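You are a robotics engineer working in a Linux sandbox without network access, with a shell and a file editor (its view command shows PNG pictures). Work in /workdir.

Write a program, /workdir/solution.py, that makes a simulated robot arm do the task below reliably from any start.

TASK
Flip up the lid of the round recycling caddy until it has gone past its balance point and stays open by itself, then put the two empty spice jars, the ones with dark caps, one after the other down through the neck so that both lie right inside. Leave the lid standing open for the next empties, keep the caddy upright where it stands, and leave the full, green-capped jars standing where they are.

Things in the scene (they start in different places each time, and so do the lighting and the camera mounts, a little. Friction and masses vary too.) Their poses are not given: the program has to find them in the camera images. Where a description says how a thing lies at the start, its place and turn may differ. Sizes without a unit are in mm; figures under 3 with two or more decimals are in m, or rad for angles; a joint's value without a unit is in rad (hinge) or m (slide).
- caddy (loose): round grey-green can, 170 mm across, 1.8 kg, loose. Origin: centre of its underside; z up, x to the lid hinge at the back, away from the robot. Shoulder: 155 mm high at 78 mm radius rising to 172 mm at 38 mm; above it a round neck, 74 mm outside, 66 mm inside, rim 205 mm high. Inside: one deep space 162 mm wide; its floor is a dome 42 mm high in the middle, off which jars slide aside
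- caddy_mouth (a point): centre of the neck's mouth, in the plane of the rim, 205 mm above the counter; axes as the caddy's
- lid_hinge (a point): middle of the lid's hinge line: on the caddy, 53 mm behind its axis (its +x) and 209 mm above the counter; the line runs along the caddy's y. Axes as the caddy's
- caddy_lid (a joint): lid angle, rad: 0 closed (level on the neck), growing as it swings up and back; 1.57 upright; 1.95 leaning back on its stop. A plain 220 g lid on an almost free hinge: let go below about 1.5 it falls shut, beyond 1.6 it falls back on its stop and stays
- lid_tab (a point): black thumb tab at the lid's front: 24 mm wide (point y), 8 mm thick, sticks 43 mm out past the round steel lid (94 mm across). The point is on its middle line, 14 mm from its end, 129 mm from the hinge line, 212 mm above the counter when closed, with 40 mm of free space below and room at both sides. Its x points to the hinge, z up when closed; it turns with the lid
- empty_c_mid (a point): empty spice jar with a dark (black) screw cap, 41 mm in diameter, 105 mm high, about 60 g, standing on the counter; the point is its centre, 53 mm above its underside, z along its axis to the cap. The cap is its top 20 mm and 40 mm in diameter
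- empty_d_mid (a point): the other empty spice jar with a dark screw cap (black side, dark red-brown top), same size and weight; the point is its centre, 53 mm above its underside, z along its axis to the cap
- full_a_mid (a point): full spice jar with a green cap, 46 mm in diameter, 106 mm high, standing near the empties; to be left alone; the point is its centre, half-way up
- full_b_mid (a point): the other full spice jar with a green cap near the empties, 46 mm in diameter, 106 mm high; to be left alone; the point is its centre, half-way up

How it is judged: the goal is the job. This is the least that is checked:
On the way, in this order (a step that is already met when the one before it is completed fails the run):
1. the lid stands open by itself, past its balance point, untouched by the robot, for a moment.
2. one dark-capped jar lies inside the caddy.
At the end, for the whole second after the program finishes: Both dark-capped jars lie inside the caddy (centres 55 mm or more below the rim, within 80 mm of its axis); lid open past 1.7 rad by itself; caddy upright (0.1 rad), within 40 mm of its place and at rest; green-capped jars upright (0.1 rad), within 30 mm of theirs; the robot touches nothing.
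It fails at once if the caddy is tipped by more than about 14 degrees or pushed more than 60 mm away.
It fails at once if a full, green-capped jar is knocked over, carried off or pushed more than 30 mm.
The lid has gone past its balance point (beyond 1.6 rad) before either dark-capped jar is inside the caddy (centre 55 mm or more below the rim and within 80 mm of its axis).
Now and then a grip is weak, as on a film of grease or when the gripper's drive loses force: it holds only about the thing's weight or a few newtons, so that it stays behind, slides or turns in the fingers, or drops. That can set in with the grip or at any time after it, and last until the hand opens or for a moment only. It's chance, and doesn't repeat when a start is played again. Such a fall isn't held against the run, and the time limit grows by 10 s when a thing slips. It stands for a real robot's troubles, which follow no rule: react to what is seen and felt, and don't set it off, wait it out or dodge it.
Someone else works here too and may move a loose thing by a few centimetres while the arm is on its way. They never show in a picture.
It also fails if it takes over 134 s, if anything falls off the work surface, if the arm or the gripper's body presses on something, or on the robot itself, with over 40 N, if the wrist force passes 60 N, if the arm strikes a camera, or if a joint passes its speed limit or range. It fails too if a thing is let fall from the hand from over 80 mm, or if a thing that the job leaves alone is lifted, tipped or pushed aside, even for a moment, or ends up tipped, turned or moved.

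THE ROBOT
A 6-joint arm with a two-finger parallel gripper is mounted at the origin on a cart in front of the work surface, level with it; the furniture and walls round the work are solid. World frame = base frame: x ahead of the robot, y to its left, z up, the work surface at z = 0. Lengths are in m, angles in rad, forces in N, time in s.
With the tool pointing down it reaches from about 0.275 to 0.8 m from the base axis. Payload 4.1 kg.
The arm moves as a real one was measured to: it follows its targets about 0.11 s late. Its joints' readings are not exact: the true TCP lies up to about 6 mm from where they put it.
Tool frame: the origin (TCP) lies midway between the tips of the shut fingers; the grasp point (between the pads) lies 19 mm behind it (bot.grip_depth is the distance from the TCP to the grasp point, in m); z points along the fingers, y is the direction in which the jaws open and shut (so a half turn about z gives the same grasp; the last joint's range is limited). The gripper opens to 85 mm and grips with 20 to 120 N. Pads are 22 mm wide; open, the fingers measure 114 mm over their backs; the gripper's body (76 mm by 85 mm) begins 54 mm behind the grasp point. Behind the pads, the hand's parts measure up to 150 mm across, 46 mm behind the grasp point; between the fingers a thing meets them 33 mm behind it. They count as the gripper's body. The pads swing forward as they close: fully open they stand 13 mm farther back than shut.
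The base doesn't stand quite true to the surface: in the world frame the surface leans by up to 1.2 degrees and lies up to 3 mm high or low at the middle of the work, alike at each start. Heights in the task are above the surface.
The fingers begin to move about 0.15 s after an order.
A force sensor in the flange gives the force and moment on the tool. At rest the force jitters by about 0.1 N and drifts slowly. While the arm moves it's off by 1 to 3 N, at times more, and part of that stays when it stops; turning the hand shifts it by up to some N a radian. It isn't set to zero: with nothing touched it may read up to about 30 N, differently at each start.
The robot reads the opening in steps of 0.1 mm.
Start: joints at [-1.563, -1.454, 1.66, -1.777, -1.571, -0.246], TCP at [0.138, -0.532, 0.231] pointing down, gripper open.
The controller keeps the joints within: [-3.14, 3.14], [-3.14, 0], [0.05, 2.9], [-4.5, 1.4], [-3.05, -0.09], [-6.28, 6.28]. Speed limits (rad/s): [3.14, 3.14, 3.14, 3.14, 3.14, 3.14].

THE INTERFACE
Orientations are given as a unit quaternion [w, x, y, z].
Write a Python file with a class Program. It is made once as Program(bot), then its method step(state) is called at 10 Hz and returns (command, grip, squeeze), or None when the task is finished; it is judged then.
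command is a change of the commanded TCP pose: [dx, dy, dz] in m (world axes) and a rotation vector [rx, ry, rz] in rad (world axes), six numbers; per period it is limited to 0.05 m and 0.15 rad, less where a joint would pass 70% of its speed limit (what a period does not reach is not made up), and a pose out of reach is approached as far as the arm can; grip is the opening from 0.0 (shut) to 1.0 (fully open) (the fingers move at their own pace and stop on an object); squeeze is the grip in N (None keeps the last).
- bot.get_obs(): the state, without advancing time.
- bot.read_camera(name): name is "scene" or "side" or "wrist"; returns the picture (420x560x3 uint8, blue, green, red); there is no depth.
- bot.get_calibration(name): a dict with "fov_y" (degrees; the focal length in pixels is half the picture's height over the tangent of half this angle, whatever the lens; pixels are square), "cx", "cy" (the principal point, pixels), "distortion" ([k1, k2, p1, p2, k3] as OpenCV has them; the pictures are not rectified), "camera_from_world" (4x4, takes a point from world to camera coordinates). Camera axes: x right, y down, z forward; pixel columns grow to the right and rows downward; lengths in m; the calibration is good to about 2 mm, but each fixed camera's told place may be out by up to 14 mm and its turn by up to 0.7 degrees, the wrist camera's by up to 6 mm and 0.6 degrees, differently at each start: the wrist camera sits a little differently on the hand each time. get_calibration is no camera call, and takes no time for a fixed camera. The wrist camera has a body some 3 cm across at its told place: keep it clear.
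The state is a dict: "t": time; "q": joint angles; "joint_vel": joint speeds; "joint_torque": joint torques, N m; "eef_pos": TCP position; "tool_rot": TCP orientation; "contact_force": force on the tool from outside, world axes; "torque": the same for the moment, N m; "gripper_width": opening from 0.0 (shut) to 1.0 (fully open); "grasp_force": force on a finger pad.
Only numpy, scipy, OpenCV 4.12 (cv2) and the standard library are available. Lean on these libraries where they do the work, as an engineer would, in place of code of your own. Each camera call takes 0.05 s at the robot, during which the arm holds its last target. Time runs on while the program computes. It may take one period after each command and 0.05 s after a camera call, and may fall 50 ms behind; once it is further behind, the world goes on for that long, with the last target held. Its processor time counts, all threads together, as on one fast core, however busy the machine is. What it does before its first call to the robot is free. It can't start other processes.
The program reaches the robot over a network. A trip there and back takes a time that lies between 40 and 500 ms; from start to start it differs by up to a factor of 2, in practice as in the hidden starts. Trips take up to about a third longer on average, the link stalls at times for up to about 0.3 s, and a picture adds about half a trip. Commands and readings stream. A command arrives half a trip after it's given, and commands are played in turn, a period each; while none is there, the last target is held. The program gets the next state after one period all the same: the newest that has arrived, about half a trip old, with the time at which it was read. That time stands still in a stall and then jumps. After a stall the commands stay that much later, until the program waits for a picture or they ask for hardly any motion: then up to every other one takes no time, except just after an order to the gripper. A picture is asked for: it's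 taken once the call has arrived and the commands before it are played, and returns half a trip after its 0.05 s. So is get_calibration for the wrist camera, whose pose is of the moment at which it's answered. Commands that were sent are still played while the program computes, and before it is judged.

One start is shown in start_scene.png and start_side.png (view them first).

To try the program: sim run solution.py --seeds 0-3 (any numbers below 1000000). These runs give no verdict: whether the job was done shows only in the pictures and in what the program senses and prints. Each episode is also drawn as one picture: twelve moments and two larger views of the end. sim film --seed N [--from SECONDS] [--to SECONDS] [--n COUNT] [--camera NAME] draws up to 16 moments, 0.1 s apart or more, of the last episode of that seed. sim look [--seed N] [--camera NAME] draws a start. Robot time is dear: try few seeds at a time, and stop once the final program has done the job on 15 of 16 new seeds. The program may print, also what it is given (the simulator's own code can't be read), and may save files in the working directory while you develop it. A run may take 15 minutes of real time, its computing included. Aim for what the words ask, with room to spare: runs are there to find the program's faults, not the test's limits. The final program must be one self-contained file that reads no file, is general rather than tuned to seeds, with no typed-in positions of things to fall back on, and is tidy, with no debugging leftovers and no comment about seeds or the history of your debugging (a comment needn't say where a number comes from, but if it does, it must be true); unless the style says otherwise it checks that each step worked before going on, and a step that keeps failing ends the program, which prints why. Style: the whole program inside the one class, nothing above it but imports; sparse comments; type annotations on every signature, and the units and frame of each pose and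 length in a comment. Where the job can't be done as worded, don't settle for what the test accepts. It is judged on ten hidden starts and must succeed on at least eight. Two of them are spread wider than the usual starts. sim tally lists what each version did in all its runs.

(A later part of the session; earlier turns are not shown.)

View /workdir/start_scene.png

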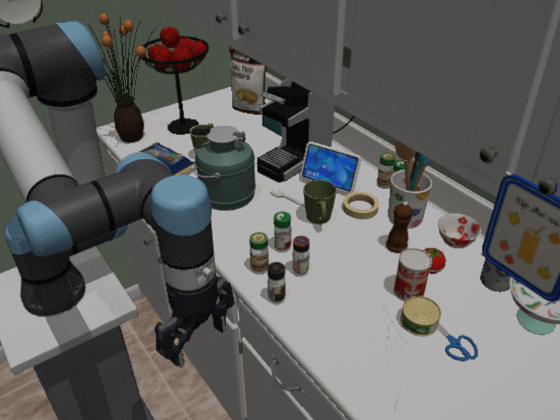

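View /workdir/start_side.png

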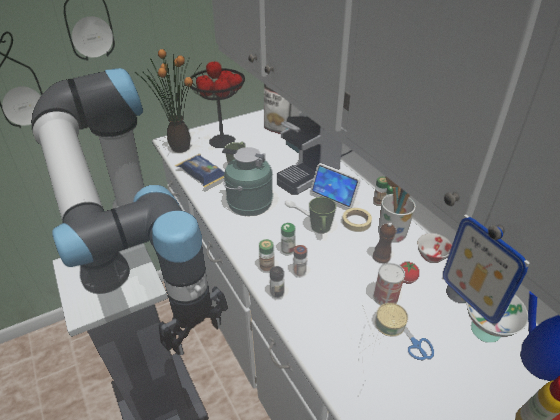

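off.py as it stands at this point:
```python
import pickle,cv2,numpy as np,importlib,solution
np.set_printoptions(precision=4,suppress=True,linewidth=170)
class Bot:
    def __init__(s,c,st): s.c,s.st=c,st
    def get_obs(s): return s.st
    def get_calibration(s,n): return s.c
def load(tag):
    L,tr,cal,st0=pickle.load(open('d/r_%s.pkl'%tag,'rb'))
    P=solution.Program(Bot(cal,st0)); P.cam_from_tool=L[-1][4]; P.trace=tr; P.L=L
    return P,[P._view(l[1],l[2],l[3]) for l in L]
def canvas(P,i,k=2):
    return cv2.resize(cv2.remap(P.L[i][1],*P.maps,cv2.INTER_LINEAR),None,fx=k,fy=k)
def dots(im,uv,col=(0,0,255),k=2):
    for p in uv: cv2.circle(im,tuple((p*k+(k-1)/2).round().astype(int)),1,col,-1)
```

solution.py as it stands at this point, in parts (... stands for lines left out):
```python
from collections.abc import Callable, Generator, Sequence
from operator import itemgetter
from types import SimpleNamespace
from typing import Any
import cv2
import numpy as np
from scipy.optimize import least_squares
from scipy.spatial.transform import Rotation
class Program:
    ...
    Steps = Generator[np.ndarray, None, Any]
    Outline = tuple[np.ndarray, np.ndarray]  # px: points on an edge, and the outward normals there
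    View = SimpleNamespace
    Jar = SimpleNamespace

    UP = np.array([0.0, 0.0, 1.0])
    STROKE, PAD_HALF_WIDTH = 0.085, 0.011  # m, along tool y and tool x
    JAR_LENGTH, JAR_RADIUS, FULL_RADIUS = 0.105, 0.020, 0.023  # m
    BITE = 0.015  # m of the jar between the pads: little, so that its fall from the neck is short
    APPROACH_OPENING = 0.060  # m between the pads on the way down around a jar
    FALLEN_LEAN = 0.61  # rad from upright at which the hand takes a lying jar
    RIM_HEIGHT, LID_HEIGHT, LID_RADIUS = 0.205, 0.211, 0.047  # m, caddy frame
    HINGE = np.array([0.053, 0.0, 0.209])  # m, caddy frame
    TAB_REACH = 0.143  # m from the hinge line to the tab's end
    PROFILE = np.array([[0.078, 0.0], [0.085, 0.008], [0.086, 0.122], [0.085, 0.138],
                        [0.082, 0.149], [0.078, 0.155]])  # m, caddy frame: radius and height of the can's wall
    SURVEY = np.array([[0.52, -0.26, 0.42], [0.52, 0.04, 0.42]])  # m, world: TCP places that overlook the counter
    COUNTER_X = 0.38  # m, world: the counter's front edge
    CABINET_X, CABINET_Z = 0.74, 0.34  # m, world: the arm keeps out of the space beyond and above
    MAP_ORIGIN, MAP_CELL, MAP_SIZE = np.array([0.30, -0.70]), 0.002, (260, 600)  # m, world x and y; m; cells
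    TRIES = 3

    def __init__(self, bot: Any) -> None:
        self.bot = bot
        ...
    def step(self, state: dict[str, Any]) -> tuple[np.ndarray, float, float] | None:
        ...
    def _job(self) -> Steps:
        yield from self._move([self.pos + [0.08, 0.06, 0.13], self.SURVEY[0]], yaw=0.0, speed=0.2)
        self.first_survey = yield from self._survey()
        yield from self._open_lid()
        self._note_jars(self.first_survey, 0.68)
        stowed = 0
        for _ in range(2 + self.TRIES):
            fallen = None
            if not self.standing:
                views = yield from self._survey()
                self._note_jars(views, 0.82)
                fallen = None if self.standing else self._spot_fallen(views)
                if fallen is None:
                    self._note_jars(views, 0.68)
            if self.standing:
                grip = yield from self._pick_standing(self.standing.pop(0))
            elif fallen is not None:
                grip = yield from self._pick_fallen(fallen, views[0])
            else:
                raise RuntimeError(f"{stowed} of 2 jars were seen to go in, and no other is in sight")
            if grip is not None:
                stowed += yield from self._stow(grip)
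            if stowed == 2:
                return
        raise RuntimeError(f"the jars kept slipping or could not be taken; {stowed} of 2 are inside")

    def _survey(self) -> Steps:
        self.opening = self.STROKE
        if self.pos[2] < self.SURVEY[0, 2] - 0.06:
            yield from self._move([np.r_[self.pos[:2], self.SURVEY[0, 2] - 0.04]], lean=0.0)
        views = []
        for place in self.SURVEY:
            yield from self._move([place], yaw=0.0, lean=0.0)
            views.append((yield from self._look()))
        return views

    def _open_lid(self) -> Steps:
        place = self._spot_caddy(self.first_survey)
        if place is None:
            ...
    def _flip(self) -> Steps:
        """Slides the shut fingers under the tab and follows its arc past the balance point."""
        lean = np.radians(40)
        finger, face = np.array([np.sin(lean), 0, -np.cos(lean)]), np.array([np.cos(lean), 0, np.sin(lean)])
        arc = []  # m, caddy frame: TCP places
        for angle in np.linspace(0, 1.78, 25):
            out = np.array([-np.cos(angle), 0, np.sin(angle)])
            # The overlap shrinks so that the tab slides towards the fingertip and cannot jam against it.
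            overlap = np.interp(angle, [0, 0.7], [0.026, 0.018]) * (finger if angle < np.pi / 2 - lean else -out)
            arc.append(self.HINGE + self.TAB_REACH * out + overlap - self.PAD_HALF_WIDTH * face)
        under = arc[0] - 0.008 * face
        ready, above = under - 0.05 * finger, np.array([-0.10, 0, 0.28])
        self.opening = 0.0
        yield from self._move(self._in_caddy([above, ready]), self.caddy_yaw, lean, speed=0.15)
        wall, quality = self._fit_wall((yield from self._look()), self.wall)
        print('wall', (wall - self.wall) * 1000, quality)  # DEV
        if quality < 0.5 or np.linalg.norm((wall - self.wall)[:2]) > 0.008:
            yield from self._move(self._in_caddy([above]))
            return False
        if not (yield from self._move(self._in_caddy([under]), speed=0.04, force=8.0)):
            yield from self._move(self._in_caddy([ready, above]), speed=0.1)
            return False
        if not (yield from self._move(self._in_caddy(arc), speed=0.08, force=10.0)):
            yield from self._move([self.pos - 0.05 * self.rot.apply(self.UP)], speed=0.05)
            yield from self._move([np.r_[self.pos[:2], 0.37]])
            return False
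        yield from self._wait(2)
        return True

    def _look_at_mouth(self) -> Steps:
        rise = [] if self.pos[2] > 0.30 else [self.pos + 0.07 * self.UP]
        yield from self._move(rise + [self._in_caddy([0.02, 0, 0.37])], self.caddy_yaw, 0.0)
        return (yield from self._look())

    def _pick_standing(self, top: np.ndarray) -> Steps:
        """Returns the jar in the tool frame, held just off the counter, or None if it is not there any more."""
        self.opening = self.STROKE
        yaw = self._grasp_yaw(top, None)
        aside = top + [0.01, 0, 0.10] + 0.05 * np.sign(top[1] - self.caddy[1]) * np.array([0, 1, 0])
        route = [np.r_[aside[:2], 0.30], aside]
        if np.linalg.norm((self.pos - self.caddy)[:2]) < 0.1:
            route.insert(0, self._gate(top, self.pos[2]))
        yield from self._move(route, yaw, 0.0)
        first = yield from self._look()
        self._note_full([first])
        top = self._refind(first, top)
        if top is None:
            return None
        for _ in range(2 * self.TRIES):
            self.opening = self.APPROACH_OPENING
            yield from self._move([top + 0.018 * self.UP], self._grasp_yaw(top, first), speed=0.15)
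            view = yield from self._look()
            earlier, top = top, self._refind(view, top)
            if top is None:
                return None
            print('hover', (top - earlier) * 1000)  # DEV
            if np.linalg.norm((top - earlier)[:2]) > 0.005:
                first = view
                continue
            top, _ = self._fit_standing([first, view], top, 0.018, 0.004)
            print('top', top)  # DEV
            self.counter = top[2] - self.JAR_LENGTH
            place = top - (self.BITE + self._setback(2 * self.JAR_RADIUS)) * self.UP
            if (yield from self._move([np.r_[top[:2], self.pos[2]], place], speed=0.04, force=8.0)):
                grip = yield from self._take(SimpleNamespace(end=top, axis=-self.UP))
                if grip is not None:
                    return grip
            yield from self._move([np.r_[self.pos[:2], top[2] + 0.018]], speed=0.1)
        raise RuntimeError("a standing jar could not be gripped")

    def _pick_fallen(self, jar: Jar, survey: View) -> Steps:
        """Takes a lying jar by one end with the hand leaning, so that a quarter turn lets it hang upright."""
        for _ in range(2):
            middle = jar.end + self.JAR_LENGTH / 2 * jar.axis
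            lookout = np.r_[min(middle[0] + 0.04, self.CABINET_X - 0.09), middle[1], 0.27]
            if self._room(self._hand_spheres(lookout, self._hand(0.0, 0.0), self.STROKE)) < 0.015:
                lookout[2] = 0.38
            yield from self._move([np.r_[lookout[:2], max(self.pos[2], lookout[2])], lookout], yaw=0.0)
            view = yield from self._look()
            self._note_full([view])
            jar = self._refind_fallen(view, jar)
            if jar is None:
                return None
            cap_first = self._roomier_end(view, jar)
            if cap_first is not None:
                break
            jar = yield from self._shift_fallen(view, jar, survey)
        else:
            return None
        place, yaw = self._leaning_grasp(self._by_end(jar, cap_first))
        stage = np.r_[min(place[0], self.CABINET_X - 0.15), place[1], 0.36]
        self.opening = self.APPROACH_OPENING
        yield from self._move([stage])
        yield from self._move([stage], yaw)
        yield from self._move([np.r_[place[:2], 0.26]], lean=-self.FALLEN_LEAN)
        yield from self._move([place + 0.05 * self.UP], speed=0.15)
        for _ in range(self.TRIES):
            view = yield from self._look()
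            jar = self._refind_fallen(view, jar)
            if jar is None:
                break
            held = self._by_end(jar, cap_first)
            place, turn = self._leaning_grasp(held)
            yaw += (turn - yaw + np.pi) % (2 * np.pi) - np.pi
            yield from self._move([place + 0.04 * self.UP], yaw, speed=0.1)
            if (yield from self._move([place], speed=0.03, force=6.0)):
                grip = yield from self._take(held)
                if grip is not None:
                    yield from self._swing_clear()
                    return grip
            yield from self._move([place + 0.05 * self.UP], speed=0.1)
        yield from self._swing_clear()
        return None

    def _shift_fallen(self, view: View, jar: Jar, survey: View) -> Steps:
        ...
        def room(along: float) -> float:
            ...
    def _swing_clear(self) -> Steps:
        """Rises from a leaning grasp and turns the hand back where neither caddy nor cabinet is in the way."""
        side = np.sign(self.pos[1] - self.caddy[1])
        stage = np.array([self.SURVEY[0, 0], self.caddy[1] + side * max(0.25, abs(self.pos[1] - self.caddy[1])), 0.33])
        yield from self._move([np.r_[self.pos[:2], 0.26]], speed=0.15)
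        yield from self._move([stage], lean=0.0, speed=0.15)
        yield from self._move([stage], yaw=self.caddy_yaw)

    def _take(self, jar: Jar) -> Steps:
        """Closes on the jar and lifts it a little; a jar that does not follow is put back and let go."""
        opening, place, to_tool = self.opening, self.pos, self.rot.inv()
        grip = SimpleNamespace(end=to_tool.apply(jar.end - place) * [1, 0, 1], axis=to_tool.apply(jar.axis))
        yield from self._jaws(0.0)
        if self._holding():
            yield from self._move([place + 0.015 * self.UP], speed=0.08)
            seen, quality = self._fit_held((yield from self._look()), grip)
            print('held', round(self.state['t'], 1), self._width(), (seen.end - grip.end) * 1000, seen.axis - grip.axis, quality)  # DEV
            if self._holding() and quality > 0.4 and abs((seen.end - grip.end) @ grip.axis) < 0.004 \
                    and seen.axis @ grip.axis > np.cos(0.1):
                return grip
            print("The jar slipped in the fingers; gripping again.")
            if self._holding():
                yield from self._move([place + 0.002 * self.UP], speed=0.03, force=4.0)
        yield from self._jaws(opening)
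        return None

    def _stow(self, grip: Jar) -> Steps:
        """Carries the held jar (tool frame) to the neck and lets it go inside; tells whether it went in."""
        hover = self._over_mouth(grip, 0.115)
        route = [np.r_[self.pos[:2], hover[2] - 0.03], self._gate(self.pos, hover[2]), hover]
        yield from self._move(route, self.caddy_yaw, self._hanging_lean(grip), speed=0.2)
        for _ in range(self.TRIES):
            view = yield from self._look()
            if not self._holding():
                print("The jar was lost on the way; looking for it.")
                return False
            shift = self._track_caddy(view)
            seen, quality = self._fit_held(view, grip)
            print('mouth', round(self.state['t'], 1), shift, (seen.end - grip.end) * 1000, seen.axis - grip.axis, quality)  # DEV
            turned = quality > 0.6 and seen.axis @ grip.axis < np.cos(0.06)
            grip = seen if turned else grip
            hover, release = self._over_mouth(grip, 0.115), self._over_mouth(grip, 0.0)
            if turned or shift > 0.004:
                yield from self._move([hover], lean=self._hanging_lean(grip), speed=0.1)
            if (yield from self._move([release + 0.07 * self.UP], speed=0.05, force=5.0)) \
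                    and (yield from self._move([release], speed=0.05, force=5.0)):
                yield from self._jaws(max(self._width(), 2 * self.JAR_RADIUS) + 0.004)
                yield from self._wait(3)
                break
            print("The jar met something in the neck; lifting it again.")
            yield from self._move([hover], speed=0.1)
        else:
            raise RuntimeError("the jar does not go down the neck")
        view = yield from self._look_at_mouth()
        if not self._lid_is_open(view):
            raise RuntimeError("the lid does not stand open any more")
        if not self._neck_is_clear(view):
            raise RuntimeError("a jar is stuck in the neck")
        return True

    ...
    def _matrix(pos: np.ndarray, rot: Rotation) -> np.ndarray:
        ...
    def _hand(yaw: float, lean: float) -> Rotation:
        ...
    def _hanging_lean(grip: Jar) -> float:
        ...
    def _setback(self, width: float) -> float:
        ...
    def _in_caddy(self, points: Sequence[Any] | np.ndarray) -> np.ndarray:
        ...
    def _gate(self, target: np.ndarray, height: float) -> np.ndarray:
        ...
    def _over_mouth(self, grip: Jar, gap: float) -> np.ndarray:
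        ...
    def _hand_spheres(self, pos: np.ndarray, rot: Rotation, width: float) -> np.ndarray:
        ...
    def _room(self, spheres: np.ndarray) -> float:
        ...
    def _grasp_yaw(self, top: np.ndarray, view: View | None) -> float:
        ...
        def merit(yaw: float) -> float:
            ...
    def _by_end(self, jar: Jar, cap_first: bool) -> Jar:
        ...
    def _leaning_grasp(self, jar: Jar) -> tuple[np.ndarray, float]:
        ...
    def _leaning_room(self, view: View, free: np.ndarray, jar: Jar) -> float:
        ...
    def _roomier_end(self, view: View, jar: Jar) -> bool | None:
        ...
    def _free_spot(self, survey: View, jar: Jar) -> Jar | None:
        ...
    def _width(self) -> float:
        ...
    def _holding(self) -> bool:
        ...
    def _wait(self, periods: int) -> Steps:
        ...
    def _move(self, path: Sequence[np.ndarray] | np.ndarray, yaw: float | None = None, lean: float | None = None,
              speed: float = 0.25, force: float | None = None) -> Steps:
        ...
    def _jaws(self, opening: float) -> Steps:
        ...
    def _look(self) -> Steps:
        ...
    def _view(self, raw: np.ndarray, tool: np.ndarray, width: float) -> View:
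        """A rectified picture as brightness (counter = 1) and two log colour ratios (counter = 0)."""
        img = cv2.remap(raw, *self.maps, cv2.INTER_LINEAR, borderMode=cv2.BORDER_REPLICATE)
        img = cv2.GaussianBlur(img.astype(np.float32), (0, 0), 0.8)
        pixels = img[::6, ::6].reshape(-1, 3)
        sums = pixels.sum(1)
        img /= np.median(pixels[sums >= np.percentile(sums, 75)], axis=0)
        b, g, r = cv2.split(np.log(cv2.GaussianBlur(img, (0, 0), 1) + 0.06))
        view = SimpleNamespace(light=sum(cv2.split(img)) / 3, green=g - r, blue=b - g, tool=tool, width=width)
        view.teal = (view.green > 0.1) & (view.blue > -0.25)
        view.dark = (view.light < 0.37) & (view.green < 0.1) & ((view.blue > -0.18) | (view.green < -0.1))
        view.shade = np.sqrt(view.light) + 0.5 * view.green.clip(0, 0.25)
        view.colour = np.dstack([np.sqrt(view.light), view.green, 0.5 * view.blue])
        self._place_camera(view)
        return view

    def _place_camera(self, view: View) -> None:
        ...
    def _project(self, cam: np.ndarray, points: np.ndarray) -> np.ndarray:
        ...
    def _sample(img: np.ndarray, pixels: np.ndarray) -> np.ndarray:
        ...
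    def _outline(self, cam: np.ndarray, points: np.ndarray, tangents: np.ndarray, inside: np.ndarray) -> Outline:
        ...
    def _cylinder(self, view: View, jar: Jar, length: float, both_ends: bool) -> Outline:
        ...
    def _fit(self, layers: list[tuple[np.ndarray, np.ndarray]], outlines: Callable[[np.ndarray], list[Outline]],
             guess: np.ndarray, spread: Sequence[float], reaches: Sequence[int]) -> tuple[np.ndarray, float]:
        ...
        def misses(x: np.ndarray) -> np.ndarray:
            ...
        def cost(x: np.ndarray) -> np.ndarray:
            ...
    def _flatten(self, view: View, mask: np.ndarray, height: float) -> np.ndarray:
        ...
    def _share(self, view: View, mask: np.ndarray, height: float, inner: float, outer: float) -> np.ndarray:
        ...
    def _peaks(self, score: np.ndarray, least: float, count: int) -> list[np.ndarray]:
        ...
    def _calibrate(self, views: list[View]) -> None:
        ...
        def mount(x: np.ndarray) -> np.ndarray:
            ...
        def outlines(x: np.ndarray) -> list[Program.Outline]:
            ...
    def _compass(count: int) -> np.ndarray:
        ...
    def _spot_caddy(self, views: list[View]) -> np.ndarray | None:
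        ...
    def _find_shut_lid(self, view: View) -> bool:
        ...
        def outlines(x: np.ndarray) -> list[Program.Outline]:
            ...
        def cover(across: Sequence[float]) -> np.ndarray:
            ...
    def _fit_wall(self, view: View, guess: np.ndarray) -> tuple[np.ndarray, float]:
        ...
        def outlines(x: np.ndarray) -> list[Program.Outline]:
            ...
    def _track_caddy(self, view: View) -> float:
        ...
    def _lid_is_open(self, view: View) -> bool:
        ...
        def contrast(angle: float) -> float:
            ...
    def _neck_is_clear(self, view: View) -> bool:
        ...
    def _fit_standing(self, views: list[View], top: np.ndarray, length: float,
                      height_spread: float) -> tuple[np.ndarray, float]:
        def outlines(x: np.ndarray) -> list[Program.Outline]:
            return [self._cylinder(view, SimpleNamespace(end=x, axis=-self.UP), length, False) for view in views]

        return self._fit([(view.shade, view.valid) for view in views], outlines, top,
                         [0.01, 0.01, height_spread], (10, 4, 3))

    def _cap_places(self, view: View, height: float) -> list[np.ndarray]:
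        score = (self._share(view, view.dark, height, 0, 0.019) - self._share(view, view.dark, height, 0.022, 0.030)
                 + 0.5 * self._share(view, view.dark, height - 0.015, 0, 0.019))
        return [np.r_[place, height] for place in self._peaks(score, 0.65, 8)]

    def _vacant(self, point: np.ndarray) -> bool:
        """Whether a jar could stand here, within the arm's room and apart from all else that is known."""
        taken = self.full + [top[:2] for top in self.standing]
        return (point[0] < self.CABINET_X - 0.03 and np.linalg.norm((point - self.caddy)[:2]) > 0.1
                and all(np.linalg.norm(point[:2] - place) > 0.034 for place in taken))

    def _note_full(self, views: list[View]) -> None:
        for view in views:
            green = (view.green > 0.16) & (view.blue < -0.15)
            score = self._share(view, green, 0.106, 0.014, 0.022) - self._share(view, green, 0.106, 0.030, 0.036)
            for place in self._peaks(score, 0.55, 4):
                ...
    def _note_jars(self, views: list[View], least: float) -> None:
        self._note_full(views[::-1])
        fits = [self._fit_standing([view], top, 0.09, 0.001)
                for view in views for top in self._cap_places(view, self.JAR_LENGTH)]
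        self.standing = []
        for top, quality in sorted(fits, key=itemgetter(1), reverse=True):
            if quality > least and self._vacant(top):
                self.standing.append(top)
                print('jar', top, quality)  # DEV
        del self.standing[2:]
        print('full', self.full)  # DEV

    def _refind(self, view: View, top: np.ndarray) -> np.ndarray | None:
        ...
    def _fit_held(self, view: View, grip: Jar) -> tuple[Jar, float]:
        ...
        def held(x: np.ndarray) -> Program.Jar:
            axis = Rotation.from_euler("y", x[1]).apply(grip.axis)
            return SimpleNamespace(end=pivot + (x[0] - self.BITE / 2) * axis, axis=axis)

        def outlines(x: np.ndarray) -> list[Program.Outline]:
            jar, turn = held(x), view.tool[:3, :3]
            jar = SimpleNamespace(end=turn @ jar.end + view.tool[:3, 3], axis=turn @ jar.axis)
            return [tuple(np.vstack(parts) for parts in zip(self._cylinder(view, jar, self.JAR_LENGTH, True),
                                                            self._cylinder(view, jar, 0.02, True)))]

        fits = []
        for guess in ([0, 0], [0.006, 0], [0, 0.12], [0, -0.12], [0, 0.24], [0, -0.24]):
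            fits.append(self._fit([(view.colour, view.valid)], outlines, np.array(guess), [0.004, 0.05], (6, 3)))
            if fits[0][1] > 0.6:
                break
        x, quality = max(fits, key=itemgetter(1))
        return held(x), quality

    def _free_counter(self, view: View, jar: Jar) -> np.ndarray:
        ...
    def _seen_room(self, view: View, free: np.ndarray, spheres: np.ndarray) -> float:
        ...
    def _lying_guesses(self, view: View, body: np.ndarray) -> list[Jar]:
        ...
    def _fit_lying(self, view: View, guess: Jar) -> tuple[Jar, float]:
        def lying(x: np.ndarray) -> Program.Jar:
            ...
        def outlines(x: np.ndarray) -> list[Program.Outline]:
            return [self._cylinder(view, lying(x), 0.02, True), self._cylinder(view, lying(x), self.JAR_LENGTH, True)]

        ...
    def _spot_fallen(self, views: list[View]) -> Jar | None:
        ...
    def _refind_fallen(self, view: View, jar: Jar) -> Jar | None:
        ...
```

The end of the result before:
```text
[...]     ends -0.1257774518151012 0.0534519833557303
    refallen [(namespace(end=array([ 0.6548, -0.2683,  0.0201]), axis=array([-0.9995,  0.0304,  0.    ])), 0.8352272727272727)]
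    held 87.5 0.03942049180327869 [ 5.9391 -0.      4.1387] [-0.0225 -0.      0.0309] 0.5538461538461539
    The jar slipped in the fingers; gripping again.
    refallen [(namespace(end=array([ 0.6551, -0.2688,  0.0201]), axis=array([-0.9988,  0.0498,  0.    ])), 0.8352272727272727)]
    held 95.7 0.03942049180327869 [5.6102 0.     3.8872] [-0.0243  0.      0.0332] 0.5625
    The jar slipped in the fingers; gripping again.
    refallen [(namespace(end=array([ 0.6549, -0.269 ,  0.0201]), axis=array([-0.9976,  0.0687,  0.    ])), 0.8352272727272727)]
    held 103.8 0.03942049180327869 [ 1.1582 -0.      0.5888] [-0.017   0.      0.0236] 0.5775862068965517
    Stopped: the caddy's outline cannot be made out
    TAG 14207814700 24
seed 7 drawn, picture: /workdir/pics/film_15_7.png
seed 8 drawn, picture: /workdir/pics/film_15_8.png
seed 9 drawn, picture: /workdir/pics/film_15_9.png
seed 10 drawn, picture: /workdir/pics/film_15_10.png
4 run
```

```bash
cd /workdir; ls -t d | head -5; python - <<'E'
from off import *
import glob,os
tags=[f[4:-4] for f in sorted(glob.glob('d/r_*'),key=os.path.getmtime)[-4:]]
t9=[t for t in tags if t not in ('14207816710','14207902714','14207814700')][0]; print(t9)
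P,V=load(t9); P._find_shut_lid(V[2])
for v in V[:2]:
    print([P._fit_standing([v],t,.09,.001) for t in P._cap_places(v,.105)])
Q,W=load('14207816710'); R,X=load('14207814700')
ims=[P.L[i][1] for i in (0,1,8,9)]+[Q.L[i][1] for i in (15,16,17,18)]+[R.L[i][1] for i in (15,16,22,23)]
cv2.imwrite('m.png',np.vstack([np.hstack(ims[i:i+4]) for i in (0,4,8)]))
E
```

View /workdir/m.png

```text
r_14207814700.pkl
r_14207817263.pkl
r_14207902714.pkl
r_14207816710.pkl
r_13933397104.pkl
14207817263
lid [0.5424 0.0914 0.2135] 0.7888888888888889 0.10471975511965978 0.8312574823697407 [-3.073   0.6987 -2.2712] 0.8
[(array([ 0.6084, -0.2452,  0.1054]), 0.9666666666666667), (array([ 0.6561, -0.182 ,  0.105 ]), 0.38333333333333336), (array([ 0.7612, -0.3566,  0.1055]), 0.38333333333333336), (array([0.6785, 0.0536, 0.105 ]), 0.1), (array([ 0.7637, -0.3575,  0.1051]), 0.38333333333333336), (array([ 0.8194, -0.3696,  0.1053]), 0.45), (array([ 0.7299, -0.1671,  0.1051]), 0.43333333333333335), (array([ 0.6696, -0.4855,  0.1051]), 0.45714285714285713)]
[(array([ 0.6088, -0.2432,  0.1049]), 0.9333333333333333), (array([0.5056, 0.0984, 0.1049]), 0.4166666666666667), (array([0.578 , 0.2841, 0.105 ]), 0.2833333333333333), (array([ 0.6602, -0.1053,  0.1051]), 0.22916666666666666), (array([0.4693, 0.0945, 0.105 ]), 0.5333333333333333), (array([0.362 , 0.3164, 0.1051]), 0.13333333333333333), (array([0.6884, 0.069 , 0.105 ]), 0.4), (array([0.6764, 0.1282, 0.105 ]), 0.5166666666666667)]
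```

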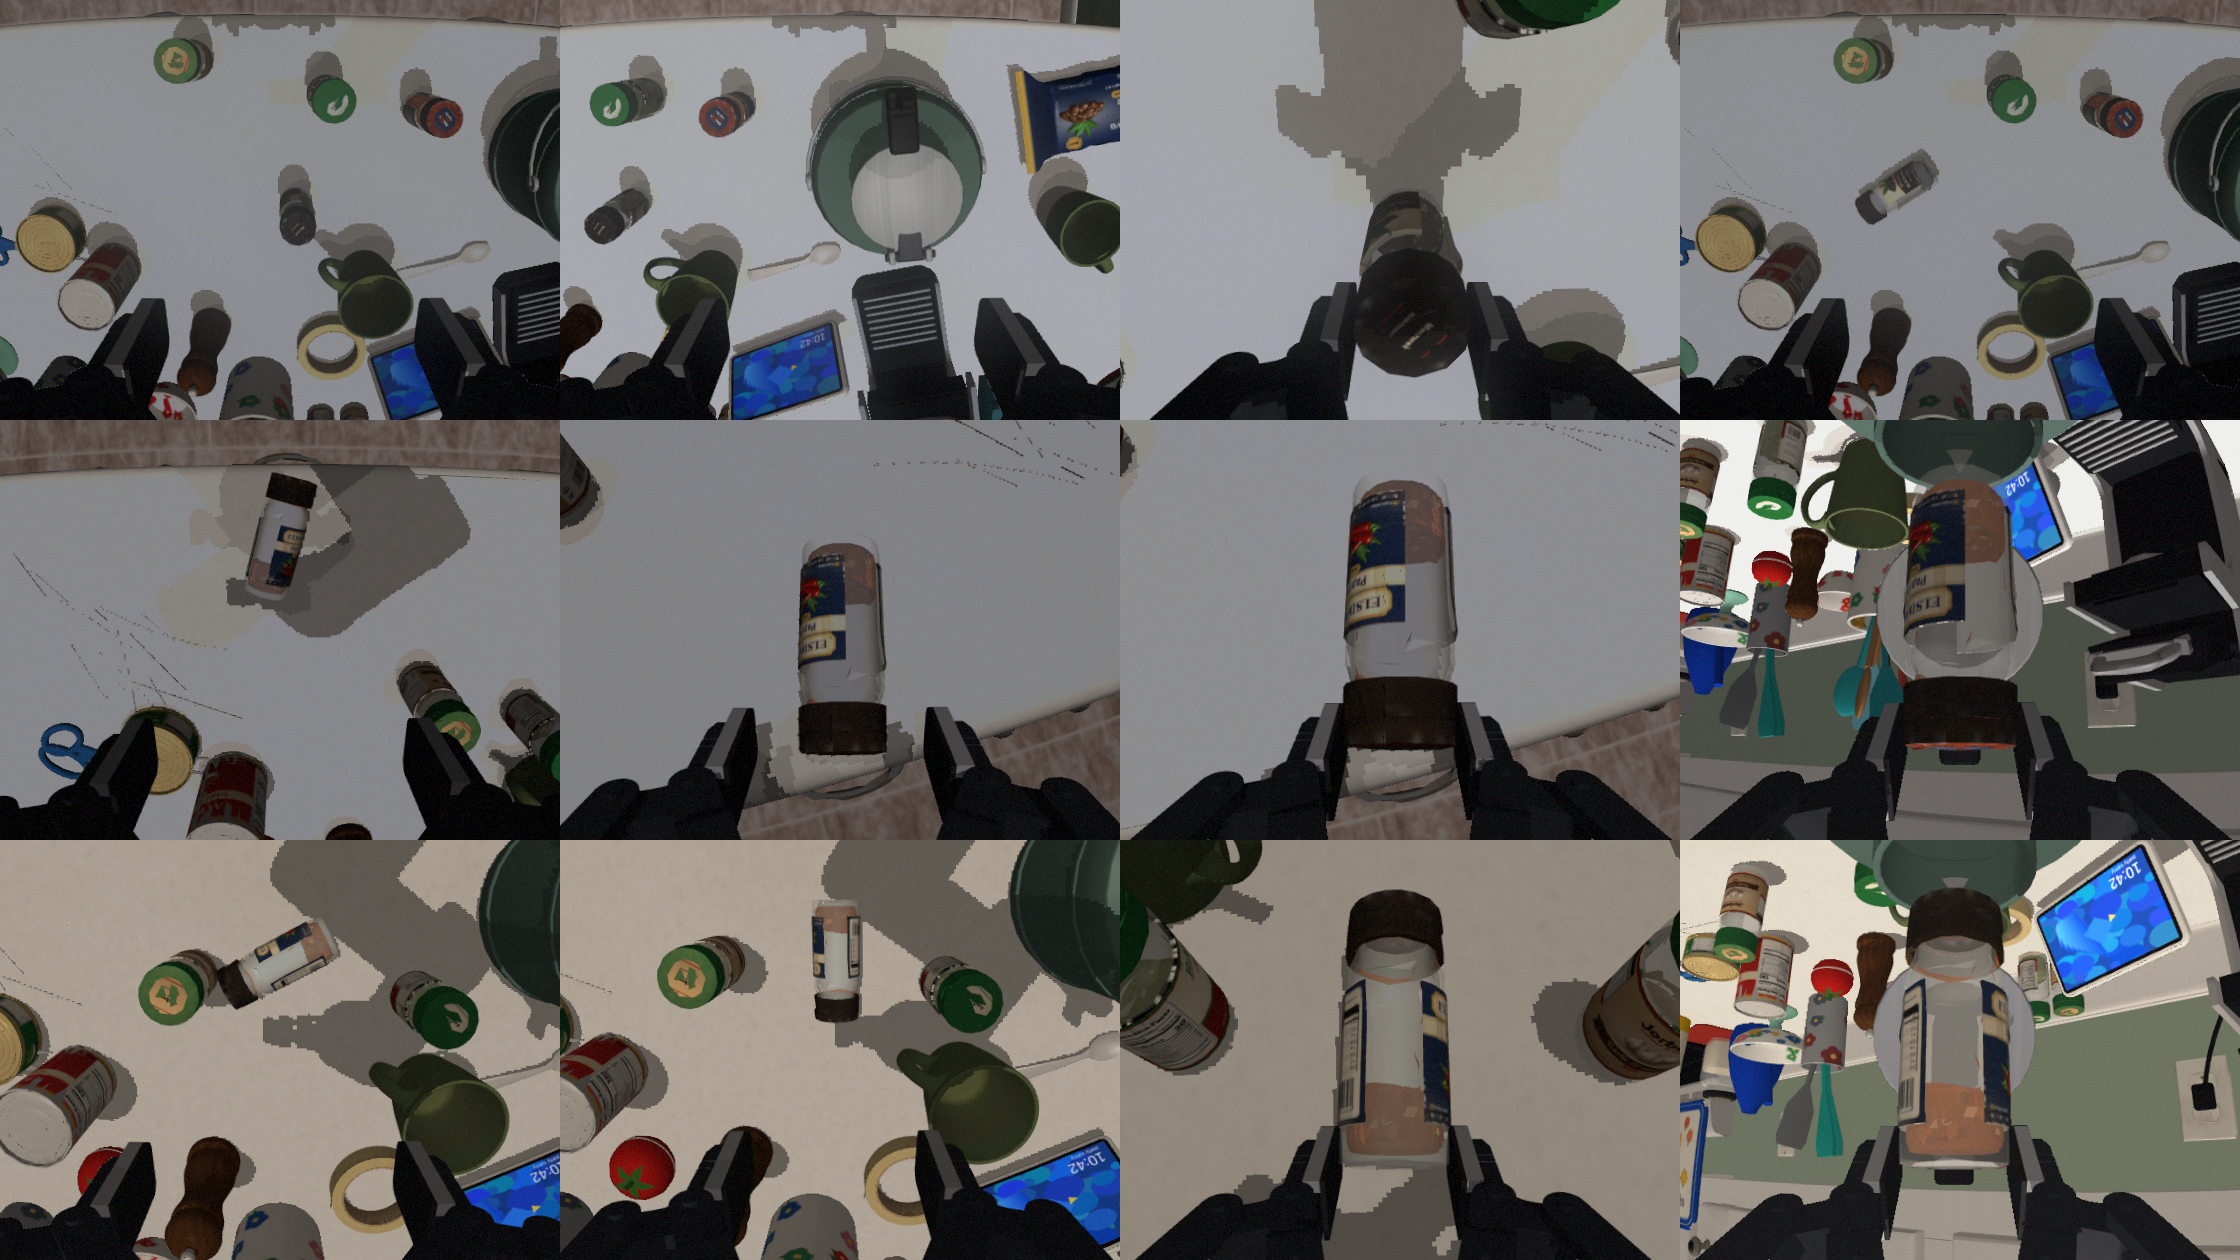

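```bash
cd /workdir; python - <<'E'
s=open('solution.py').read()
def rep(a,b):
    global s
    assert s.count(a)==1,(s.count(a),a); s=s.replace(a,b)
# cap candidates
rep("""        view.dark = (view.light < 0.37) & (view.green < 0.1) & ((view.blue > -0.18) | (view.green < -0.1))
""","""        view.black = (view.green < 0.1) & ((view.blue > -0.18) | (view.green < -0.1))
        view.dark = view.black & (view.light < 0.37)
""")
a=s.index("    def _cap_places"); b=s.index("    def _vacant")
s=s[:a]+'''    def _cap_places(self, view: View, height: float) -> list[np.ndarray]:
        """Where a dark cap's top may be; gloss and glare can brighten one, hence the several limits."""
        paprika = (view.light < 0.7) & ((view.green < -0.3) | (view.blue > 0.3))
        scores = []
        for limit in (0.28, 0.40, 0.55):
            mask = paprika | (view.black & (view.light < limit))
            scores.append(self._share(view, mask, height, 0, 0.019) - self._share(view, mask, height, 0.022, 0.030)
                          + 0.5 * self._share(view, mask, height - 0.015, 0, 0.019))
        return [np.r_[place, height] for place in self._peaks(np.max(scores, axis=0), 0.75, 12)]

'''+s[b:]
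rep("""                for view in views for top in self._cap_places(view, self.JAR_LENGTH)]
        self.standing = []
""","""                for view in views for top in self._cap_places(view, self.JAR_LENGTH) if self._vacant(top)]
        print('fits', [(t[:2].round(2).tolist(), round(q, 2)) for t, q in fits])  # DEV
""")
rep("""        self._note_full(views[::-1])
""","""        self._note_full(views[::-1])
        self.standing = []
""")
rep("return (point[0] < self.CABINET_X - 0.03 and","return (self.COUNTER_X < point[0] < self.CABINET_X - 0.03 and")
# job
rep("""            if not self.standing:
                views = yield from self._survey()
                self._note_jars(views, 0.82)
                fallen = None if self.standing else self._spot_fallen(views)
                if fallen is None:
                    self._note_jars(views, 0.68)
""","""            if not self.standing:
                views = yield from self._survey(self.SURVEY)
                self._note_jars(views, 0.82)
                fallen = None if self.standing else self._spot_fallen(views)
            if not self.standing and fallen is None:
                views += yield from self._survey(self.SURVEY[::-1] + [0.04, -0.18, -0.04])
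                self._note_jars(views, 0.68)
""")
rep("self.first_survey = yield from self._survey()","self.first_survey = yield from self._survey(self.SURVEY)")
rep("""    def _survey(self) -> Steps:
        self.opening = self.STROKE
        if self.pos[2] < self.SURVEY[0, 2] - 0.06:
            yield from self._move([np.r_[self.pos[:2], self.SURVEY[0, 2] - 0.04]], lean=0.0)
        views = []
        for place in self.SURVEY:
            yield from self._move([place], yaw=0.0, lean=0.0)
""","""    def _survey(self, places: np.ndarray) -> Steps:
        self.opening = self.STROKE
        if self.pos[2] < self.TRAVEL_Z - 0.02:
            yield from self._move([np.r_[self.pos[:2], self.TRAVEL_Z]], lean=0.0)
        views = []
        for place in places:
            yield from self._move([place], yaw=0.0, lean=0.0)
""")
rep("[[0.52, -0.26, 0.42],","[[0.52, -0.29, 0.42],")
rep("    COUNTER_X =","    TRAVEL_Z = 0.37  # m, world: TCP height that clears the open lid\n    COUNTER_X =")
rep("self._in_caddy([0.02, 0, 0.37])","self._in_caddy([0.02, 0, self.TRAVEL_Z])")
rep("[np.r_[self.pos[:2], 0.37]]","[np.r_[self.pos[:2], self.TRAVEL_Z]]")
rep("""        aside = top + [0.01, 0, 0.10] + 0.05 * np.sign(top[1] - self.caddy[1]) * np.array([0, 1, 0])
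        route = [np.r_[aside[:2], 0.30], aside]
        if np.linalg.norm((self.pos - self.caddy)[:2]) < 0.1:
            route.insert(0, self._gate(top, self.pos[2]))
        yield from self._move(route, yaw, 0.0)
""","""        aside = top + [0, np.copysign(0.05, top[1] - self.caddy[1]), 0.10]
        route = [np.r_[self.pos[:2], self.TRAVEL_Z], np.r_[aside[:2], self.TRAVEL_Z], aside]
        yield from self._move(route, yaw, 0.0)
""")
rep("print('wall', (wall - self.wall)","print('wall', (wall - self.caddy)")
rep("np.linalg.norm((wall - self.wall)[:2]) > 0.008","np.linalg.norm((wall - self.caddy)[:2]) > 0.010")
# take
rep("self._take(SimpleNamespace(end=top, axis=-self.UP))","self._take(SimpleNamespace(end=top, axis=-self.UP), True)")
rep("self._take(held)","self._take(held, cap_first)")
rep("def _take(self, jar: Jar)","def _take(self, jar: Jar, cap_first: bool)")
rep("""[1, 0, 1], axis=to_tool.apply(jar.axis))""","""[1, 0, 1], axis=to_tool.apply(jar.axis),
                               cap_first=cap_first)""")
rep("""            if self._holding() and quality > 0.4 and abs((seen.end - grip.end) @ grip.axis) < 0.004 \\
                    and seen.axis @ grip.axis > np.cos(0.1):
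                return grip
            print("The jar slipped in the fingers; gripping again.")
            if self._holding():
                yield from self._move([place + 0.002 * self.UP], speed=0.03, force=4.0)
""","""            slide = (seen.end - grip.end) @ grip.axis
            if self._holding() and quality > 0.4 and abs(slide) < 0.004 and seen.axis @ grip.axis > np.cos(0.12):
                return grip
            print("The jar slipped in the fingers; gripping again.")
            if self._holding() and quality > 0.5:
                rest = place + np.clip(0.002 - slide * jar.axis[2], 0.002, 0.015) * self.UP
                yield from self._move([rest], speed=0.02, force=4.0)
""")
rep("""            return SimpleNamespace(end=pivot + (x[0] - self.BITE / 2) * axis, axis=axis)
""","""            return SimpleNamespace(end=pivot + (x[0] - self.BITE / 2) * axis, axis=axis, cap_first=grip.cap_first)
""")
rep("""            return [tuple(np.vstack(parts) for parts in zip(self._cylinder(view, jar, self.JAR_LENGTH, True),
                                                            self._cylinder(view, jar, 0.02, True)))]

        fits = []
        for guess in ([0, 0], [0.006, 0], [0, 0.12], [0, -0.12], [0, 0.24], [0, -0.24]):
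            fits.append(self._fit([(view.colour, view.valid)], outlines, np.array(guess), [0.004, 0.05], (6, 3)))
            if fits[0][1] > 0.6:
                break
        x, quality = max(fits, key=itemgetter(1))
        return held(x), quality
""","""            return [self._cylinder(view, self._by_end(jar, grip.cap_first), self.CAP_LENGTH, True),
                    self._cylinder(view, jar, self.JAR_LENGTH, True)]

        layers = [(view.colour, view.valid)] * 2
        x, quality = self._fit(layers, outlines, np.zeros(2), [0.004, 0.05], (6, 3))
        if quality < 0.6:
            turns = np.arange(-0.24 - abs(self._hanging_lean(grip)), 0.3, 0.12)
            guesses = [[0.006, 0], [0.011, 0]] + [[0, turn] for turn in turns]
            other = max((self._fit(layers, outlines, np.array(guess), [0.004, 0.05], (6, 3)) for guess in guesses),
                        key=itemgetter(1))
            if other[1] > quality + 0.12:
                x, quality = other
        return held(x), quality
""")
rep("JAR_LENGTH, JAR_RADIUS, FULL_RADIUS = 0.105, 0.020, 0.023","JAR_LENGTH, CAP_LENGTH, JAR_RADIUS, FULL_RADIUS = 0.105, 0.020, 0.020, 0.023")
rep("lying(x), 0.02, True)","lying(x), self.CAP_LENGTH, True)")
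rep("            shift = self._track_caddy(view)\n","            shift = self._track_caddy(view) if self.lean < 0.3 else 0.0\n")
s=s.replace("speed=0.05, force=5.0","speed=0.05, force=7.0")
open('solution.py','w').write(s)
E
cat > t6.py <<'E'
from off import *
import glob,time,os
for f in sorted(glob.glob('d/r_*'),key=os.path.getmtime):
    P,V=load(f[4:-4]); P._find_shut_lid(V[2]); t=time.time(); P._note_jars(V[:2],.68); print(f,len(P.standing),round(time.time()-t,2))
E
python t6.py | grep -v -e ^lid -e ^jar -e ^full
```

```text
fits [([0.54, -0.32], 0.87), ([0.47, -0.26], 1.0), ([0.58, -0.35], 0.33), ([0.67, -0.49], 0.52), ([0.65, -0.45], 0.18), ([0.45, -0.19], 0.4), ([0.41, -0.31], 0.3), ([0.68, 0.06], 0.03), ([0.54, -0.27], 0.28), ([0.56, -0.17], 0.52), ([0.52, -0.26], 0.29), ([0.47, -0.26], 0.77), ([0.47, -0.22], 0.3), ([0.52, 0.25], 0.33), ([0.44, -0.08], 0.35), ([0.68, 0.13], 0.45), ([0.69, 0.07], 0.4)]
d/r_13397328891.pkl 2 0.34
fits [([0.54, -0.35], 0.88), ([0.64, -0.3], 0.95), ([0.44, -0.23], 0.6), ([0.61, -0.41], 0.63), ([0.68, 0.06], 0.23), ([0.52, -0.38], 0.48), ([0.43, -0.04], 0.35), ([0.54, -0.06], 0.4), ([0.6, -0.3], 0.43), ([0.66, -0.51], 0.48), ([0.49, -0.55], 0.23), ([0.64, -0.3], 0.77), ([0.51, 0.25], 0.4), ([0.41, -0.24], 0.2), ([0.43, 0.33], 0.4), ([0.43, 0.0], 0.17), ([0.52, -0.03], 0.27), ([0.68, 0.13], 0.4), ([0.69, 0.07], 0.38)]
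d/r_13397328892.pkl 2 0.38
fits [([0.56, -0.18], 0.93), ([0.6, -0.27], 0.98), ([0.67, -0.49], 0.47), ([0.67, 0.06], 0.27), ([0.65, -0.45], 0.23), ([0.56, -0.27], 0.3), ([0.56, -0.18], 0.97), ([0.6, -0.27], 0.89), ([0.57, -0.22], 0.33), ([0.51, 0.25], 0.4), ([0.68, 0.13], 0.45), ([0.69, 0.07], 0.52), ([0.47, 0.25], 0.13), ([0.55, -0.14], 0.45)]
d/r_13933660582.pkl 2 0.34
fits [([0.59, -0.42], 0.95), ([0.6, -0.2], 0.97), ([0.56, -0.4], 0.33), ([0.65, -0.46], 0.24), ([0.56, -0.21], 0.32), ([0.45, -0.18], 0.42), ([0.6, -0.2], 0.98), ([0.58, -0.16], 0.37), ([0.52, 0.25], 0.4), ([0.69, 0.07], 0.4), ([0.68, 0.13], 0.43), ([0.47, 0.24], 0.2), ([0.47, 0.29], 0.45)]
d/r_13933348312.pkl 2 0.31
fits [([0.47, -0.27], 1.0), ([0.6, -0.17], 1.0), ([0.65, -0.45], 0.25), ([0.58, -0.18], 0.5), ([0.65, -0.17], 0.28), ([0.68, -0.49], 0.57), ([0.6, -0.17], 1.0), ([0.47, -0.26], 0.8), ([0.58, -0.14], 0.33), ([0.46, -0.21], 0.32), ([0.59, 0.28], 0.28), ([0.68, 0.14], 0.4), ([0.69, 0.07], 0.42)]
d/r_13933397104.pkl 2 0.3
fits [([0.47, -0.19], 0.93), ([0.43, -0.48], 0.98), ([0.43, -0.44], 0.33), ([0.41, -0.24], 0.22), ([0.68, -0.49], 0.55), ([0.65, -0.44], 0.18), ([0.68, 0.05], 0.07), ([0.47, -0.19], 0.97), ([0.56, -0.24], 0.38), ([0.46, -0.15], 0.4), ([0.44, -0.03], 0.47), ([0.51, 0.25], 0.28), ([0.44, 0.0], 0.17), ([0.69, 0.07], 0.5)]
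d/r_14207816710.pkl 2 0.31
fits [([0.43, -0.33], 0.97), ([0.45, -0.16], 0.9), ([0.6, -0.36], 0.37), ([0.67, -0.49], 0.57), ([0.65, -0.44], 0.18), ([0.43, -0.3], 0.6), ([0.67, 0.06], 0.3), ([0.45, -0.16], 0.95), ([0.45, -0.11], 0.37), ([0.51, 0.26], 0.25), ([0.47, 0.25], 0.22), ([0.53, -0.16], 0.47), ([0.47, 0.29], 0.42), ([0.68, 0.08], 0.45), ([0.69, 0.13], 0.4)]
d/r_14207902714.pkl 2 0.32
fits [([0.61, -0.25], 0.97), ([0.49, -0.09], 0.92), ([0.66, -0.18], 0.38), ([0.68, 0.05], 0.07), ([0.67, -0.49], 0.46), ([0.59, -0.25], 0.53), ([0.47, -0.13], 0.2), ([0.66, -0.45], 0.24), ([0.46, -0.17], 0.33), ([0.61, -0.24], 0.92), ([0.49, -0.09], 0.92), ([0.66, -0.1], 0.23), ([0.58, -0.2], 0.35), ([0.58, 0.28], 0.28), ([0.47, 0.25], 0.15), ([0.69, 0.07], 0.4)]
d/r_14207817263.pkl 2 0.36
fits [([0.43, -0.21], 0.88), ([0.49, -0.38], 0.9), ([0.57, -0.35], 0.35), ([0.67, 0.06], 0.3), ([0.67, -0.49], 0.51), ([0.59, -0.18], 0.4), ([0.66, -0.45], 0.33), ([0.43, -0.21], 0.95), ([0.43, -0.17], 0.37), ([0.62, -0.08], 0.27), ([0.51, 0.26], 0.33), ([0.69, 0.07], 0.47), ([0.68, 0.13], 0.43), ([0.45, 0.31], 0.23), ([0.46, 0.24], 0.23)]
d/r_14207814700.pkl 2 0.33
```

```bash
cd /workdir; sed -i 's/self._note_jars(self.first_survey, 0.68)/self._note_jars(self.first_survey, 0.75)/; s/self._note_jars(views, 0.68)/self._note_jars(views, 0.72)/' solution.py; cat solution.py devtail.py drop.py > dev.py; sim run dev.py --seeds 9-12 | grep -v -e refind -e '^    fallen' -e fits -e '  full' -e calib | cut -c1-200
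```

```text
seed 9: ran (105.36 s, 3.29 s of it while the program computed)
  peaks (forces smoothed over 0.04 s; joint_speed as a share of its limit): {'wrist_N': 4.08, 'joint_speed': 0.6}; upsets: ['empty_c was moved 22 mm at 22.8 s']
  printed:
    lid [0.5424 0.0914 0.2135] 0.7777777777777778 0.10471975511965978 0.8508739868799845 [-3.0746  0.6549 -2.2429] 0.7666666666666667
    wall [ 3.5995  1.1415 -5.7188] 0.8
    open [0.26, 0.35, 0.45, 0.81, 0.82, 0.84]
    track [-0.9324 -0.6208 -0.    ] 0.8888888888888888
    jar [ 0.6084 -0.2453  0.1053] 0.95
    jar [ 0.4865 -0.0928  0.1051] 0.9166666666666666
    hover [-18.2376  -9.1333  -0.4475]
    hover [-0.0992 -0.4803 -0.4702]
    top [ 0.5923 -0.2546  0.1066]
    held 28.5 0.03917564402810305 [0.1732 0.     0.5028] [-0.0247  0.     -0.0003] 0.6483516483516484
    DROP -0.9203946887682515 0.3
    hover [0.365  0.705  0.3845]
    top [ 0.4885 -0.0924  0.1074]
    held 40.8 0.03929806791569087 [-0.0197  0.     -0.655 ] [ 0.0024  0.     -0.    ] 0.7111111111111111
    track [ 1.177   0.0483 -0.    ] 0.8764044943820225
    mouth 43.7 0.001177972114035881 [-0.014   0.     -1.3082] [ 0.0016  0.     -0.    ] 0.8111111111111111
    open [0.26, 0.42, 0.71, 0.84, 0.85, 0.88]
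    neck 0.65201825
    refallen [(namespace(end=array([ 0.6352, -0.3772,  0.0224]), axis=array([-0.6533,  0.7571,  0.    ])), 0.8352272727272727)]
    ends -0.056567678394244536 0.001664317818626103
    shift 0.05 0.01 namespace(end=array([ 0.49  , -0.4837,  0.0224]), axis=array([1., 0., 0.]))
    The fallen jar is hemmed in; laying it somewhere freer.
    refallen [(namespace(end=array([ 0.5936, -0.4837,  0.0224]), axis=array([-0.9999, -0.0138,  0.    ])), 0.8693181818181818)]
    ends -0.06606055952025319 0.026061075538770698
    refallen [(namespace(end=array([ 0.5958, -0.4837,  0.0224]), axis=array([-0.9996, -0.0299,  0.    ])), 0.8352272727272727)]
    held 85.9 0.03917564402810305 [-0.9733  0.     -0.8006] [-0.0065  0.      0.0092] 0.6242038216560509
    mouth 96.9 0.0 [ 2.5849 -0.      1.5622] [-0.0264  0.      0.036 ] 0.5220125786163522
    open [0.23, 0.41, 0.71, 0.83, 0.87, 0.9]
    neck 0.6259969
    Done: the lid stands open and both empty jars are inside.
    TAG 14454006303 22
seed 10: ran (69.2 s, 2.9 s of it while the program computed)
  peaks (forces smoothed over 0.04 s; joint_speed as a share of its limit): {'wrist_N': 3.59, 'joint_speed': 0.47}
  printed:
    lid [ 0.5396 -0.0294  0.2123] 0.8 -0.6108652381980153 0.8827608426411946 [-2.2508  0.275  -2.2897] 0.8333333333333334
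    wall [ 2.8882 -1.8204 -4.1748] 0.7333333333333333
    open [-0.22, 0.07, 0.46, 1.59, 1.64, 1.6]
    track [-0.411   1.2592 -0.    ] 0.9
    jar [ 0.4275 -0.206   0.1045] 0.95
    jar [ 0.4943 -0.3795  0.105 ] 0.8833333333333333
    hover [0.3675 0.9185 0.103 ]
    top [ 0.4291 -0.2048  0.1063]
    held 28.4 0.03929806791569087 [-0.1175  0.     -0.6684] [ 0.0144  0.     -0.0001] 0.7717391304347826
    DROP -1.1608785919408733 -0.3
    hover [ 0.5387  1.2687 -0.9924]
    top [ 0.4954 -0.379   0.105 ]
    held 42.0 0.039542915690866515 [ 0.04    0.     14.1711] [ 0.006  0.    -0.   ] 0.7610619469026548
    The jar slipped in the fingers; gripping again.
    hover [-0.7668  0.0187  1.465 ]
    top [ 0.4952 -0.3792  0.1054]
    held 48.5 0.03929806791569087 [ 0.0652  0.     -0.4144] [-0.0082  0.     -0.    ] 0.6413043478260869
    track [ 0.5215 -0.1322 -0.    ] 0.8314606741573034
    mouth 52.5 0.0005380355288375181 [-0.0184  0.     -0.7896] [ 0.0022  0.     -0.    ] 0.5869565217391305
    open [-0.14, 0.06, 1.06, 1.57, 1.58, 1.57]
    neck 0.46321616
    refallen [(namespace(end=array([ 0.4361, -0.0971,  0.0204]), axis=array([ 0.6817, -0.7317,  0.    ])), 0.8409090909090909)]
    ends -0.019811808669244056 0.0015047709072930817
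    shift 0.09 -0.008118414220738708 namespace(end=array([ 0.46  , -0.2378,  0.0204]), axis=array([1., 0., 0.]))
    Stopped: the fallen jar lies too close to other things to be taken
    TAG 14454023029 18
seed 11: ran (88.24 s, 2.85 s of it while the program computed)
  peaks (forces smoothed over 0.04 s; joint_speed as a share of its limit): {'wrist_N': 3.69, 'joint_speed': 0.59}
  printed:
    lid [0.5256 0.0492 0.2141] 0.8 -0.4014257279586958 0.9061544140179951 [-1.941   1.1631 -3.4133] 0.8444444444444444
    wall [ 3.3046  0.3688 -3.1296] 0.782608695652174
    open [0.16, 0.15, 0.39, 1.69, 1.69, 1.65]
    track [ 0.3025  0.8419 -0.    ] 0.9
    jar [ 0.5626 -0.2633  0.1049] 0.9666666666666667
    jar [ 0.5229 -0.1055  0.1047] 0.95
    hover [-0.5711  0.391   0.8587]
    top [ 0.5633 -0.2637  0.1062]
    held 26.5 0.03929806791569087 [0.179  0.     0.3596] [-0.0251  0.     -0.0003] 0.7065217391304348
    DROP 0.3176118632486573 -0.3
    hover [0.6922 0.2599 1.8279]
    top [ 0.5237 -0.1067  0.1064]
    held 37.3 0.03929806791569087 [ 0.3602  0.     -0.659 ] [-0.0441  0.     -0.001 ] 0.7391304347826086
    track [ 0.4267 -0.3191  0.    ] 0.8777777777777778
    mouth 40.5 0.0005328422213616531 [ 0.2307  0.     -1.0428] [-0.027   0.     -0.0004] 0.75
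    open [0.31, 0.12, 1.56, 1.72, 1.77, 1.73]
    neck 0.6989339
    refallen [(namespace(end=array([ 0.3881, -0.3112,  0.0214]), axis=array([0.9539, 0.3001, 0.    ])), 0.8125)]
    ends 0.07466998949408361 0.027807637044794727
    refallen [(namespace(end=array([ 0.3876, -0.3128,  0.0214]), axis=array([0.955 , 0.2966, 0.    ])), 0.7215909090909091)]
    held 68.8 0.03917564402810305 [ 1.3672 -0.      0.3768] [-0.0464  0.      0.0612] 0.7053571428571429
    mouth 80.0 0.0 [ 1.3564 -0.      0.4069] [-0.0433  0.      0.0574] 0.6696428571428571
    open [0.31, 0.11, 1.56, 1.77, 1.72, 1.69]
    neck 0.5723877
    Done: the lid stands open and both empty jars are inside.
    TAG 14454204505 20
seed 12: ran (88.27 s, 2.9 s of it while the program computed)
  peaks (forces smoothed over 0.04 s; joint_speed as a share of its limit): {'wrist_N': 3.64, 'joint_speed': 0.52}
  printed:
    lid [0.5704 0.1321 0.2137] 0.8 -0.5759586531581288 0.9252354900042216 [-2.0069  0.2338 -3.2663] 0.7555555555555555
    wall [ 1.1798 -0.4022 -1.3381] 0.7777777777777778
    open [-0.07, 0.05, 0.32, 1.79, 1.87, 1.83]
    track [-0.4655  0.9171 -0.    ] 0.8888888888888888
    jar [ 0.4909 -0.1963  0.1051] 1.0
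    jar [ 0.5314 -0.4286  0.1049] 0.9333333333333333
    hover [0.2377 0.9526 0.1987]
    top [ 0.493 -0.195  0.105]
    held 26.9 0.03942049180327869 [ 0.1998  0.     -0.2387] [-0.0258  0.     -0.0003] 0.6702127659574468
    DROP 0.15580689747692045 0.3
    hover [-0.0299  0.9458  0.7524]
    top [ 0.5334 -0.4274  0.1035]
    held 38.4 0.03929806791569087 [ 0.1358  0.     -0.6109] [-0.0167  0.     -0.0001] 0.75
    track [ 0.4708 -0.0232  0.    ] 0.8089887640449438
    mouth 43.3 0.00047135627061152893 [ 0.1372  0.     -0.8711] [-0.0164  0.     -0.0001] 0.5217391304347826
    open [0.06, 0.18, 1.24, 1.8, 1.83, 1.82]
    neck 0.21158855
    refallen [(namespace(end=array([ 0.423 , -0.1071,  0.0185]), axis=array([ 0.9101, -0.4143,  0.    ])), 0.9034090909090909)]
    ends 0.02756926946672806 -0.019935095104198563
    refallen [(namespace(end=array([ 0.4235, -0.1069,  0.0185]), axis=array([ 0.9117, -0.4109,  0.    ])), 0.6477272727272727)]
    held 70.4 0.03929806791569087 [0.8395 0.     0.0174] [-0.0411  0.      0.0548] 0.6875
    mouth 80.2 0.0 [-0.5998 -0.     -0.0916] [ 0.0187  0.     -0.0277] 0.6428571428571429
    open [0.03, 0.18, 1.26, 1.79, 1.85, 1.85]
    neck 0.22566731
    Done: the lid stands open and both empty jars are inside.
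    TAG 14454195827 20
seed 9 drawn, picture: /workdir/pics/film_19_9.png
seed 10 drawn, picture: /workdir/pics/film_19_10.png
seed 11 drawn, picture: /workdir/pics/film_19_11.png
seed 12 drawn, picture: /workdir/pics/film_19_12.png
4 run
```

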